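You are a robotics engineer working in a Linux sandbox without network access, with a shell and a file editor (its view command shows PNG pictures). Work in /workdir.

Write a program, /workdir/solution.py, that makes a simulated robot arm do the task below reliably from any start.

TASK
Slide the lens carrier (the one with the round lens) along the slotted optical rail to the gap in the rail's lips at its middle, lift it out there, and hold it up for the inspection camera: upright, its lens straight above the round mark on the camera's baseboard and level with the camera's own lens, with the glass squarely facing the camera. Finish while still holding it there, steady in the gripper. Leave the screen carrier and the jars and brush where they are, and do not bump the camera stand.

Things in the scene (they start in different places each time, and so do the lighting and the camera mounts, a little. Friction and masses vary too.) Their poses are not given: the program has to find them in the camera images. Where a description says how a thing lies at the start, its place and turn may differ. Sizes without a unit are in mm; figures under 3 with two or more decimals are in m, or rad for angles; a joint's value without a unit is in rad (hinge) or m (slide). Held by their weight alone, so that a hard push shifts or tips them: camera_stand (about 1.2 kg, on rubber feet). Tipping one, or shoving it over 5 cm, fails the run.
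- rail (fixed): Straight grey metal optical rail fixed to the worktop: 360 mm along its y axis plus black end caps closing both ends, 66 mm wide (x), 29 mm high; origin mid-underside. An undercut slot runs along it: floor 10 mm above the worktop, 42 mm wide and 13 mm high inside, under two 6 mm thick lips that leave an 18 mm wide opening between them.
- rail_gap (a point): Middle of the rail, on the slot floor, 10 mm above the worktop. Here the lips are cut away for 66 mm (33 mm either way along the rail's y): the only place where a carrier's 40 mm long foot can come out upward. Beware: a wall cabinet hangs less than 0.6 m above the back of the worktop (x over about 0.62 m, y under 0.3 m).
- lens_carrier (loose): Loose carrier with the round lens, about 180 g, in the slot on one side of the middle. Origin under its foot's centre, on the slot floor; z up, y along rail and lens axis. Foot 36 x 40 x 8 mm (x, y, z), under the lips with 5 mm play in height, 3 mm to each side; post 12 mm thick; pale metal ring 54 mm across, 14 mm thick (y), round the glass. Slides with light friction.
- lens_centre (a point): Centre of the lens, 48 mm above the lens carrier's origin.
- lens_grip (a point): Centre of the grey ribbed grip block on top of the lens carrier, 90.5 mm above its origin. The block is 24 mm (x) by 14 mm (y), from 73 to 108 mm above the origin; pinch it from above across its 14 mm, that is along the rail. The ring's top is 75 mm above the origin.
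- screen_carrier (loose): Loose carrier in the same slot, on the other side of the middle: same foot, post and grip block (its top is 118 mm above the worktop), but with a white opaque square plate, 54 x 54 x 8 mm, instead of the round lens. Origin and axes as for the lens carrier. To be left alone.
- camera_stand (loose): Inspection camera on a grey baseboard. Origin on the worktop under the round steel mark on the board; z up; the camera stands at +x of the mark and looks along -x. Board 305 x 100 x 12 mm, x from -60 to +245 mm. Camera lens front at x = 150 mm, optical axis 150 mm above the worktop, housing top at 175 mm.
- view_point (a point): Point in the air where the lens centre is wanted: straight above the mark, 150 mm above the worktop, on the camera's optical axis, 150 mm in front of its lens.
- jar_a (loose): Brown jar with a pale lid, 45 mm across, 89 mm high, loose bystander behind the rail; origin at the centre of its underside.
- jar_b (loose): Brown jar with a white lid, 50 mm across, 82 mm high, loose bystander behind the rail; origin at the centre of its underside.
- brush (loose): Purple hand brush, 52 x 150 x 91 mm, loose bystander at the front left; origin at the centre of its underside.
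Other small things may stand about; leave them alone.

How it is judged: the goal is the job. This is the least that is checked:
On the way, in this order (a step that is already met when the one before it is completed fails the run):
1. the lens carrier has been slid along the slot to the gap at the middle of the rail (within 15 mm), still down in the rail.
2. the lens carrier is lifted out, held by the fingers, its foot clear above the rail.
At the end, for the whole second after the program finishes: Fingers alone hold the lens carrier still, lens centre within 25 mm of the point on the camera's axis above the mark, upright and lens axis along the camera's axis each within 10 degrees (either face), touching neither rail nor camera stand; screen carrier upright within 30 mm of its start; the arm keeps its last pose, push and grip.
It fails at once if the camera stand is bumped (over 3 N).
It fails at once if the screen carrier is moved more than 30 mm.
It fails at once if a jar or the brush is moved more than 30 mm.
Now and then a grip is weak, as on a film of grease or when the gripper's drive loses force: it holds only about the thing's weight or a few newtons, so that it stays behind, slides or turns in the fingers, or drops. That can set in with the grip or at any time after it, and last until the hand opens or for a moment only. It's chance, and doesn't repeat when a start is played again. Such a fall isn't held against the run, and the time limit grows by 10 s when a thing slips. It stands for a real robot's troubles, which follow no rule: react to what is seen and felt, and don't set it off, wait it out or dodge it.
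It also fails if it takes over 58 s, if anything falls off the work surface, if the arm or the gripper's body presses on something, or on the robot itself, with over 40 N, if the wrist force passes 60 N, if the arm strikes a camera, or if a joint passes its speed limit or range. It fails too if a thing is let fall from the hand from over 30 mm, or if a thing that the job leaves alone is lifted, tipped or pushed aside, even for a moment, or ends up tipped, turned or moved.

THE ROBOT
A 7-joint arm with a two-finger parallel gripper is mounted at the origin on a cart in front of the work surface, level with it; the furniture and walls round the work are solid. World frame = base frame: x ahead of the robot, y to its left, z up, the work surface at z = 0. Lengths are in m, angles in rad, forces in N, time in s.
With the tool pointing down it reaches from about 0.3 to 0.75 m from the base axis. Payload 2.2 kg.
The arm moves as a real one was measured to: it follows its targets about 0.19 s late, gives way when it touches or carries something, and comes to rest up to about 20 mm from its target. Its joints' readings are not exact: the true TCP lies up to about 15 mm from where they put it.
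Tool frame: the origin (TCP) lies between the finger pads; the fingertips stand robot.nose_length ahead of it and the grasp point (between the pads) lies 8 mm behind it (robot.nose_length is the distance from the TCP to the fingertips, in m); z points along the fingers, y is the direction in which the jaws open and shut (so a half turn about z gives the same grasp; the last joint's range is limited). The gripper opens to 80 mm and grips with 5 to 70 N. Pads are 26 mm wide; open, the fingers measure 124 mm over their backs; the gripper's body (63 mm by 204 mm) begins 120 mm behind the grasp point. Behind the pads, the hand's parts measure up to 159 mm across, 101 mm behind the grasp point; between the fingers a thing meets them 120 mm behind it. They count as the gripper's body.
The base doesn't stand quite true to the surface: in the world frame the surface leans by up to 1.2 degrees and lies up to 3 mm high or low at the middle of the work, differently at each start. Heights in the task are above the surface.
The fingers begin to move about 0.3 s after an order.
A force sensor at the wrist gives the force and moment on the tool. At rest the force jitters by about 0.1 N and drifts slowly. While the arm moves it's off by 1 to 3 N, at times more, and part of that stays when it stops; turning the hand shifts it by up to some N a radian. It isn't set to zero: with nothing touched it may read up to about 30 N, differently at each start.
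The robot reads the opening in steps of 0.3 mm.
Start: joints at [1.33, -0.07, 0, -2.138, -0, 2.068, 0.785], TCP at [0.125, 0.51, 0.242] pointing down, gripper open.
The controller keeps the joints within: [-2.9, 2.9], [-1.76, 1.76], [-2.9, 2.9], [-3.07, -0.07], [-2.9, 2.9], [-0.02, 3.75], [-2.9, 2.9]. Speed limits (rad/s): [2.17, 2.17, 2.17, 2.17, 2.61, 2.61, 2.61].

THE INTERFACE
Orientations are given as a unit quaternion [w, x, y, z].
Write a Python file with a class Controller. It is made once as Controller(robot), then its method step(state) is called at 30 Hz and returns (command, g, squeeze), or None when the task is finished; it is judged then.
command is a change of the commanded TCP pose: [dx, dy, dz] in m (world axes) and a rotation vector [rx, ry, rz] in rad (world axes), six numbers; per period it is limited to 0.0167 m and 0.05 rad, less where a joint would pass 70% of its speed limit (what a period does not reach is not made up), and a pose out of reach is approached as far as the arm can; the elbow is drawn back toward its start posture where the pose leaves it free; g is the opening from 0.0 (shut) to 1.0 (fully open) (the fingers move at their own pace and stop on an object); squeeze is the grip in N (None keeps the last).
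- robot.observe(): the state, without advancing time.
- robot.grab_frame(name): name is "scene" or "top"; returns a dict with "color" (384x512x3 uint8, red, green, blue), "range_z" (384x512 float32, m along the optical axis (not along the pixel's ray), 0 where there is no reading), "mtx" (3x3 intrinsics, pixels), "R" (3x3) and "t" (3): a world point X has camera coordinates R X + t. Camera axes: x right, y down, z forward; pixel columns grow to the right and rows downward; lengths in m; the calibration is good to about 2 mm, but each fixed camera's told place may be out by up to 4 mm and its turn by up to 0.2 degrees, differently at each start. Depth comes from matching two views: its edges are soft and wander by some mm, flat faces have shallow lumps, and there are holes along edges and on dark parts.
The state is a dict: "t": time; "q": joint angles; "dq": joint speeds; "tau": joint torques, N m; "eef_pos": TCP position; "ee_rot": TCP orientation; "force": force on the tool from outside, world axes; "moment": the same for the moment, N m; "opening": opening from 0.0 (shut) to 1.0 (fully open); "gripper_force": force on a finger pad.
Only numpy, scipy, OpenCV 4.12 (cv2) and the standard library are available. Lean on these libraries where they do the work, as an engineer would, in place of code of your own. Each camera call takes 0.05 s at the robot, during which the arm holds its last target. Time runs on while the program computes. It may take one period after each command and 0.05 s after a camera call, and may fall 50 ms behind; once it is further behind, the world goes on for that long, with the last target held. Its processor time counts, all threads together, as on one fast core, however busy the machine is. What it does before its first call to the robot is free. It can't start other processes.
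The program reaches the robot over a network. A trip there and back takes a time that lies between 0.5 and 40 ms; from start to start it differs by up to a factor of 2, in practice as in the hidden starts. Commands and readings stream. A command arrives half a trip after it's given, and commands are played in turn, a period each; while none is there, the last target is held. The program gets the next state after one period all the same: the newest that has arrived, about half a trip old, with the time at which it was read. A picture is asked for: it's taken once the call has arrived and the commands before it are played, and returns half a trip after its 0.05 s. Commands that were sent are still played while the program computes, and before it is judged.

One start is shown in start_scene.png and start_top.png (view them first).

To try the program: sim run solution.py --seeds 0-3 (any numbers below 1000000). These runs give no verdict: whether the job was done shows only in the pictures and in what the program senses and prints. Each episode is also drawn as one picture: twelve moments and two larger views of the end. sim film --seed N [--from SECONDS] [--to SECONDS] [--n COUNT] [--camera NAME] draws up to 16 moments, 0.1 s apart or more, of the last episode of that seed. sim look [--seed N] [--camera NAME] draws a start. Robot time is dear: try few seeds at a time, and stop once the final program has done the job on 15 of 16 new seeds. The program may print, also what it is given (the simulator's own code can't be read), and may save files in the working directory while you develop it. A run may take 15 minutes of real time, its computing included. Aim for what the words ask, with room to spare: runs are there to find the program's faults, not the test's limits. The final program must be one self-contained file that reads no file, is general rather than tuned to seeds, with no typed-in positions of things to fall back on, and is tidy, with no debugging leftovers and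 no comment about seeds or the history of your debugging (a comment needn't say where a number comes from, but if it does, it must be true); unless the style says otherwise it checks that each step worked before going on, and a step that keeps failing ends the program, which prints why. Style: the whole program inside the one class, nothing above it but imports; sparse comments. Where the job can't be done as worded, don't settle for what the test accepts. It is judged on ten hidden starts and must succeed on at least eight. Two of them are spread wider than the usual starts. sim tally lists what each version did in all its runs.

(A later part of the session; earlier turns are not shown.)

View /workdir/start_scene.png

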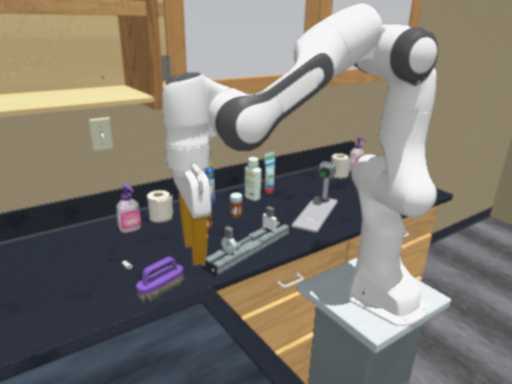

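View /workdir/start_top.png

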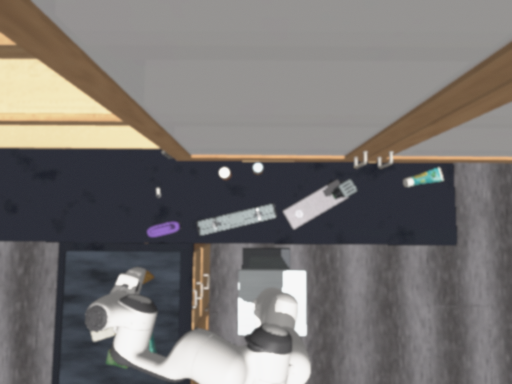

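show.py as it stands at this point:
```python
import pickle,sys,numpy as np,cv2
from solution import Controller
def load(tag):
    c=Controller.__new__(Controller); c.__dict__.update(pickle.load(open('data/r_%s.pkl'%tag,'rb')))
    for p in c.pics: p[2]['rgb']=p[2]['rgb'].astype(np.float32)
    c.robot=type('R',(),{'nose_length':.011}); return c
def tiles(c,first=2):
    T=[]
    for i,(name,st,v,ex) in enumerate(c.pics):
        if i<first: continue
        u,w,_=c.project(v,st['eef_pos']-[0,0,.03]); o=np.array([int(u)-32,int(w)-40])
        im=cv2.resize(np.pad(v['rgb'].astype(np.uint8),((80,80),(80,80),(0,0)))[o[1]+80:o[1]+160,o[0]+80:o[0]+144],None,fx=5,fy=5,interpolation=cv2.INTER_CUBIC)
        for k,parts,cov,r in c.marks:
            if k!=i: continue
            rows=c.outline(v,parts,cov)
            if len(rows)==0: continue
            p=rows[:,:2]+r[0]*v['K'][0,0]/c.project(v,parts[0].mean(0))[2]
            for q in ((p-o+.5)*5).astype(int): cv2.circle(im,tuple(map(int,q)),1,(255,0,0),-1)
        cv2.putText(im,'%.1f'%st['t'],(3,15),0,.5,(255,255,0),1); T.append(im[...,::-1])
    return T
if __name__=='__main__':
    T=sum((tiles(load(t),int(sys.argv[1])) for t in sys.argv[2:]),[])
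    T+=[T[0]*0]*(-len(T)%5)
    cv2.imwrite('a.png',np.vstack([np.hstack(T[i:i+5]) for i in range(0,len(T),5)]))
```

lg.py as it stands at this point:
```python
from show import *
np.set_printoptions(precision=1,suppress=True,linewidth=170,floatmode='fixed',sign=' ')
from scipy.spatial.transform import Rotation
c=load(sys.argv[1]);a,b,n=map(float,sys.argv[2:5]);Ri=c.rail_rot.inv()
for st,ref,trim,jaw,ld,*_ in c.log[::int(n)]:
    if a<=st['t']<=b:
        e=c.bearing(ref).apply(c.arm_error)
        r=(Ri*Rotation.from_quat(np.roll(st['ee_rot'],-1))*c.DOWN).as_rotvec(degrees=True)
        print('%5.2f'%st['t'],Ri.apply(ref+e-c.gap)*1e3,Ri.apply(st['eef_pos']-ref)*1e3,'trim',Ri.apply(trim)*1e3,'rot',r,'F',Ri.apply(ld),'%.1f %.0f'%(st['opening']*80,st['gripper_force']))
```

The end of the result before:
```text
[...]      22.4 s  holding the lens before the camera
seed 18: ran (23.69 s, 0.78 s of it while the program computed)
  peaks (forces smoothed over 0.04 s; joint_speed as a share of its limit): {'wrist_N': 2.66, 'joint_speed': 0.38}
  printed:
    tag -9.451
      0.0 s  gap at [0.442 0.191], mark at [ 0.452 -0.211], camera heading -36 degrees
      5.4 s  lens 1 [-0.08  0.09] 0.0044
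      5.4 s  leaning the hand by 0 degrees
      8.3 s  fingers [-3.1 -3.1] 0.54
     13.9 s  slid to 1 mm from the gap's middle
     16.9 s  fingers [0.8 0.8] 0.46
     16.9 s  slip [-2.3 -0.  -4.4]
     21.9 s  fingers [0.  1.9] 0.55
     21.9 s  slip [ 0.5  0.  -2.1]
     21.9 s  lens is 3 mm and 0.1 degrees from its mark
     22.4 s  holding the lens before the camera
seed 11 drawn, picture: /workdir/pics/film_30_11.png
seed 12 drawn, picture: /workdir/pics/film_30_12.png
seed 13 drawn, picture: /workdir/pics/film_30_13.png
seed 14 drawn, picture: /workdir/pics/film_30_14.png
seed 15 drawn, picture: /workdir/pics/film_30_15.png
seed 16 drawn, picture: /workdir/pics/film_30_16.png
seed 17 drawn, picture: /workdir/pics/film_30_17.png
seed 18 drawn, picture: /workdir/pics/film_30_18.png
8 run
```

```bash
cd /workdir; python3 show.py 5 22.291 -4.002 9.633; python3 lg.py -4.002 10 18 6; python3 lg.py 22.291 7 12 6;cat > gf.py <<'E'
from show import *
import glob
for f in sorted(glob.glob('data/r_*.pkl')):
    c=load(f[7:-4]);g=np.array([[l[0]['t'],l[0]['gripper_force'],l[0]['opening']*80,l[3]] for l in c.log]);m=(g[:,3]==0)&(g[:,2]<15)&(np.roll(g[:,2],4)<15)
    w=m&(abs(g[:,1]-50)>2)
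    print(f,np.unique(g[m,2].round(1)),(g[w,0].min(),g[w,0].max(),g[w,1].min()) if w.any() else '')
E
python3 gf.py
```

View /workdir/a.png

```text
10.00 [ -1.8 122.3  80.9] [-4.9 -0.6 -2.1] trim [ 2.9 -1.6  6.6] rot [-0.2  0.9  0.6] F [ 0.2  0.3 -0.4] 49.9 0
10.20 [ -1.8 122.3  80.9] [-2.3 -0.8 -1.4] trim [ 3.9 -1.4  7.4] rot [-0.1  0.4  0.4] F [ 0.1  0.3  0.2] 49.9 0
10.40 [ -1.8 122.3  80.9] [-0.5 -0.8 -0.8] trim [ 4.3 -1.2  7.8] rot [-0.0  0.0  0.2] F [ 0.0  0.3  0.0] 49.9 0
10.60 [ -1.8 122.3  80.9] [ 0.4 -0.4 -0.6] trim [ 4.3 -1.1  7.8] rot [ 0.0 -0.1  0.2] F [ 0.0  0.0  0.0] 49.9 0
10.80 [ -1.8 122.3  80.9] [ 0.4 -0.1 -0.6] trim [ 4.3 -1.1  7.8] rot [ 0.0 -0.1  0.2] F [ 0.1 -0.1 -0.1] 49.9 0
11.00 [ -1.8 122.3  80.9] [ 0.5 -0.1 -0.5] trim [ 4.3 -1.1  7.8] rot [ 0.0 -0.1  0.1] F [-0.0  0.0 -0.0] 35.2 0
11.20 [ -1.8 122.3  80.9] [ 0.5 -0.2 -0.5] trim [ 4.3 -1.1  7.8] rot [ 0.0 -0.1  0.1] F [-0.0 -0.1 -0.0] 15.3 0
11.40 [ -1.8 122.3  80.9] [ 0.5 -0.3 -0.5] trim [ 4.3 -1.1  7.8] rot [ 0.0 -0.1  0.1] F [-0.3 -0.3  0.5] 11.9 50
11.60 [ -1.8 119.6  81.0] [ 0.6  2.5 -0.5] trim [ 4.1 -1.0  8.0] rot [ 0.0 -0.1  0.1] F [-0.2 -0.1  0.1] 11.9 50
11.80 [ -1.8 113.0  81.0] [ 0.7  7.7 -0.6] trim [ 3.9 -1.0  8.1] rot [ 0.0 -0.1 -0.0] F [-0.1  0.3 -0.2] 11.9 50
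12.00 [ -1.8 102.9  81.1] [ 0.9 12.8 -0.6] trim [ 3.8 -1.0  8.2] rot [ 0.0 -0.2  0.1] F [-0.3  0.1 -1.6] 11.9 50
12.20 [-1.8 90.1 81.2] [ 1.2 17.5 -0.6] trim [ 3.7 -0.9  8.3] rot [-0.0 -0.2  0.3] F [-0.2  0.0 -2.2] 11.9 50
12.40 [-1.8 75.3 81.3] [ 1.2 20.9 -0.6] trim [ 3.5 -0.9  8.3] rot [ 0.0 -0.2  0.4] F [-0.1  0.2 -2.0] 11.9 50
12.60 [-1.7 59.6 81.5] [ 0.9 22.4 -0.6] trim [ 3.5 -0.9  8.4] rot [ 0.1 -0.2  0.4] F [-0.0 -0.1 -2.2] 11.9 50
12.80 [-1.6 43.9 81.6] [-0.1 22.8 -0.5] trim [ 3.4 -0.8  8.4] rot [ 0.1 -0.2  0.5] F [ 0.3  0.1 -2.4] 11.9 50
13.00 [-1.6 29.4 81.7] [-1.2 22.3 -0.3] trim [ 3.5 -0.7  8.4] rot [ 0.1 -0.3  0.6] F [ 0.2 -0.2 -2.5] 11.9 50
13.20 [-1.5 16.9 81.8] [  0.6  20.0   1.9] trim [ 3.6 -0.7  8.3] rot [ 0.1 -0.7  0.7] F [-0.2 -0.1 -1.9] 11.9 50
13.40 [-1.5  7.4 81.9] [  2.1  16.0   2.6] trim [ 3.4 -0.7  8.0] rot [-0.0 -0.8  0.7] F [ 0.0 -0.2 -2.1] 11.9 50
13.60 [-1.5  1.4 81.9] [  0.9  11.7   1.2] trim [ 3.2 -0.7  7.7] rot [-0.0 -0.5  0.7] F [-0.2 -0.1 -2.6] 11.9 50
13.80 [-1.5 -0.6 81.9] [-0.7  6.8  0.2] trim [ 3.2 -0.9  7.5] rot [-0.0 -0.1  0.6] F [-0.2 -0.2 -2.5] 11.9 50
14.00 [-1.5 -0.6 81.9] [-1.2  2.7 -0.1] trim [ 3.5 -1.3  7.5] rot [-0.0  0.1  0.4] F [-0.1 -0.0 -2.4] 11.9 50
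14.20 [-1.5 -0.6 81.9] [-1.1  1.0 -0.2] trim [ 3.9 -1.5  7.6] rot [-0.0  0.1  0.2] F [-0.0  0.1 -2.5] 11.9 50
14.76 [-2.0 -0.2 87.6] [-0.2 -0.9 -5.6] trim [ 4.1 -1.4  7.6] rot [-0.0  0.1  0.1] F [-0.1 -0.0 -2.3] 11.9 50
14.96 [-2.5  0.2 91.8] [ 4.5 -1.8 -5.8] trim [ 3.8 -1.2  7.5] rot [-0.1 -0.2  0.1] F [-0.5 -0.3 -2.5] 11.9 50
15.16 [-2.5  0.2 91.8] [ 5.4 -1.6  0.6] trim [ 2.5 -0.8  7.1] rot [-0.1 -0.2  0.1] F [-0.6 -0.3 -2.1] 12.9 17
15.36 [-2.5  0.2 91.8] [ 5.8 -1.5  2.7] trim [ 0.8 -0.3  6.1] rot [-0.1 -0.3  0.2] F [-0.2 -0.1 -2.2] 11.3 50
15.56 [-2.5  0.2 91.8] [ 3.2 -1.1  1.3] trim [-0.6  0.1  5.4] rot [-0.0  0.0  0.2] F [ 0.1 -0.2 -1.9] 11.3 50
15.76 [-2.5  0.2 91.8] [-0.3 -0.2 -1.3] trim [-0.8  0.2  5.6] rot [ 0.0  0.4  0.2] F [ 1.3 -0.2 -2.5] 11.3 50
16.14 [-2.5  0.2 86.3] [-0.3 -0.1  4.2] trim [-0.7  0.3  5.9] rot [-0.0  0.4  0.2] F [ 2.0 -0.4 -2.7] 11.3 50
16.34 [-2.5  0.2 80.8] [-0.5 -0.1  8.3] trim [-0.6  0.3  6.0] rot [-0.1  0.2  0.2] F [ 2.0 -0.0 -1.9] 11.3 50
16.54 [-2.5  0.2 80.8] [-0.3  0.1  5.2] trim [-0.5  0.3  6.2] rot [-0.2 -0.0  0.3] F [-0.3  0.9  6.0] 11.3 50
16.74 [-2.5  0.2 80.8] [-0.3  0.1  5.2] trim [-0.4  0.3  7.3] rot [-0.2 -0.0  0.2] F [-0.2  0.8  4.8] 11.3 50
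16.94 [-2.5  0.2 80.8] [-0.4 -0.1  5.3] trim [-0.3  0.3  8.0] rot [-0.1 -0.1  0.0] F [-0.1  0.6  4.4] 11.3 50
17.14 [-2.5  0.2 80.8] [-0.4 -0.2  5.3] trim [-0.1  0.3  8.5] rot [ 0.0 -0.1 -0.2] F [ 0.2  0.6  4.2] 11.3 50
17.34 [-2.5  0.2 80.8] [-0.4 -0.2  5.3] trim [-0.0  0.4  8.7] rot [ 0.0 -0.1 -0.2] F [ 0.1  0.5  3.7] 11.3 50
17.54 [-2.5  0.2 80.8] [-0.4 -0.2  5.3] trim [ 0.1  0.5  7.7] rot [-0.0 -0.1 -0.2] F [ 0.1  0.2  3.4] 11.3 50
17.74 [-2.5  0.2 80.8] [-0.4 -0.2  5.3] trim [ 0.2  0.5  6.1] rot [-0.0 -0.1 -0.2] F [ 0.1  0.0  3.1] 11.3 50
17.94 [-2.5  0.2 80.8] [-0.3 -0.1  5.3] trim [ 0.2  0.5  5.3] rot [-0.0 -0.1 -0.1] F [ 0.2 -0.1  2.8] 11.3 50
 7.15 [  4.2 -91.4 143.3] [-4.8 21.5 10.8] trim [ 0.1 -1.9  2.2] rot [-0.2 -6.9  0.1] F [ 1.1 -0.5  0.1] 49.9 0
 7.35 [  3.7 -95.3 141.4] [-4.3  9.3  3.5] trim [ 0.2 -1.8  2.2] rot [-0.4 -2.5  0.2] F [ 1.5 -0.6  0.3] 49.9 0
 7.55 [  3.7 -95.3 141.4] [-2.5 -0.0 -2.2] trim [ 0.8 -1.4  2.7] rot [-0.5 -0.4  0.1] F [ 1.7 -0.8 -0.1] 49.9 0
 7.75 [  3.7 -95.3 141.4] [-1.0 -0.8 -2.8] trim [ 1.2 -0.7  3.7] rot [-0.4 -0.2  0.1] F [ 1.2 -1.0  0.1] 49.9 0
 7.95 [  3.7 -95.3 141.4] [ 0.3  0.9 -1.2] trim [ 1.3 -0.6  4.3] rot [-0.3 -0.3  0.1] F [ 1.2 -0.6  0.1] 49.9 0
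 8.33 [  3.7 -95.3 140.9] [ 0.7  0.5  0.8] trim [ 1.1 -0.9  4.5] rot [-0.1 -0.3  0.1] F [ 0.0 -0.1 -0.0] 49.9 0
 8.53 [  3.3 -95.3 133.9] [ 0.9  0.3  7.8] trim [ 1.0 -1.0  4.3] rot [-0.1 -0.2  0.0] F [-0.0 -0.1 -0.1] 49.9 0
 8.73 [  2.5 -95.2 120.5] [  0.4   0.9  17.7] trim [ 1.0 -1.1  4.1] rot [ 0.0  0.2  0.1] F [ 0.0 -0.0  0.2] 49.9 0
 8.93 [  1.6 -95.2 104.4] [-1.8  1.5 19.9] trim [ 1.2 -1.2  4.1] rot [ 0.1  0.8  0.1] F [-0.0  0.2  0.1] 49.9 0
 9.13 [  0.7 -95.1  90.2] [-2.4  1.3 16.9] trim [ 1.5 -1.4  4.5] rot [ 0.1  0.9  0.1] F [ 0.2 -0.6 -0.3] 49.9 0
 9.33 [  0.3 -95.1  82.0] [-3.0  0.9  9.9] trim [ 2.0 -1.5  5.1] rot [ 0.1  0.9  0.1] F [ 0.2  0.1 -0.4] 49.9 0
 9.53 [  0.2 -95.1  80.9] [-3.6  0.4  0.8] trim [ 2.8 -1.7  6.3] rot [-0.0  0.9  0.0] F [-0.2 -0.1 -0.4] 49.9 0
 9.73 [  0.2 -95.1  80.9] [-2.6 -0.1 -1.5] trim [ 3.8 -1.7  7.4] rot [-0.0  0.7 -0.0] F [-0.2 -0.2 -0.6] 49.9 0
 9.93 [  0.2 -95.1  80.9] [-0.6 -0.5 -0.9] trim [ 4.2 -1.6  8.0] rot [-0.1  0.3 -0.0] F [-0.1 -0.3 -0.3] 49.9 0
10.13 [  0.2 -95.1  80.9] [ 0.9 -0.5 -0.4] trim [ 4.2 -1.5  8.2] rot [-0.1  0.0 -0.0] F [ 0.0  0.0  0.0] 49.9 0
10.33 [  0.2 -95.1  80.9] [ 1.6 -0.3 -0.2] trim [ 4.2 -1.5  8.2] rot [-0.0 -0.1 -0.0] F [ 0.1 -0.0  0.0] 49.9 0
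10.53 [  0.2 -95.1  80.9] [ 1.8 -0.2 -0.2] trim [ 4.2 -1.5  8.2] rot [-0.0 -0.1 -0.0] F [ 0.1 -0.0 -0.0] 47.1 0
10.73 [  0.2 -95.1  80.9] [ 1.8 -0.2 -0.2] trim [ 4.2 -1.5  8.2] rot [-0.0 -0.1 -0.0] F [ 0.1 -0.1 -0.0] 28.8 0
10.93 [  0.2 -95.1  80.9] [ 1.8 -0.4 -0.1] trim [ 4.2 -1.5  8.2] rot [-0.0 -0.2 -0.0] F [ 0.1 -0.3 -0.3] 11.9 50
11.13 [  0.2 -94.4  80.9] [ 1.8 -1.1 -0.1] trim [ 3.9 -1.4  8.2] rot [-0.0 -0.2 -0.0] F [ 0.2 -0.2 -0.8] 11.9 50
11.33 [  0.3 -89.2  81.0] [ 1.7 -6.0 -0.1] trim [ 3.4 -1.3  8.3] rot [-0.0 -0.2  0.0] F [ 0.1 -0.4 -1.2] 11.9 50
11.53 [  0.5 -79.4  81.1] [  2.0 -12.1  -0.2] trim [ 2.9 -1.2  8.3] rot [ 0.2 -0.2  0.2] F [ 0.0 -0.5 -1.8] 11.9 50
11.73 [  0.8 -66.0  81.3] [  3.2 -17.8   0.9] trim [ 2.5 -1.2  8.2] rot [ 0.2 -0.4 -0.4] F [-0.2 -0.6 -2.1] 11.9 50
11.93 [  1.2 -50.7  81.6] [  3.0 -22.0   0.6] trim [ 2.1 -1.2  8.1] rot [ 0.2 -0.3 -0.6] F [-0.5 -0.5 -1.9] 11.9 50
data/r_-13.239.pkl [11.9] 
data/r_-4.002.pkl [11.3 11.6 11.9 12.2 12.9] (np.float64(15.125), np.float64(15.1583), np.float64(16.878074732182142))
data/r_-4.079.pkl [11.9] 
data/r_-9.451.pkl [11.9] 
data/r_10.924.pkl [11.6] 
data/r_22.291.pkl [11.9] 
data/r_6.709.pkl [11.6] 
data/r_9.633.pkl [11.6 12.2 12.5] (np.float64(11.5917), np.float64(22.7583), np.float64(24.111834260602336))
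```

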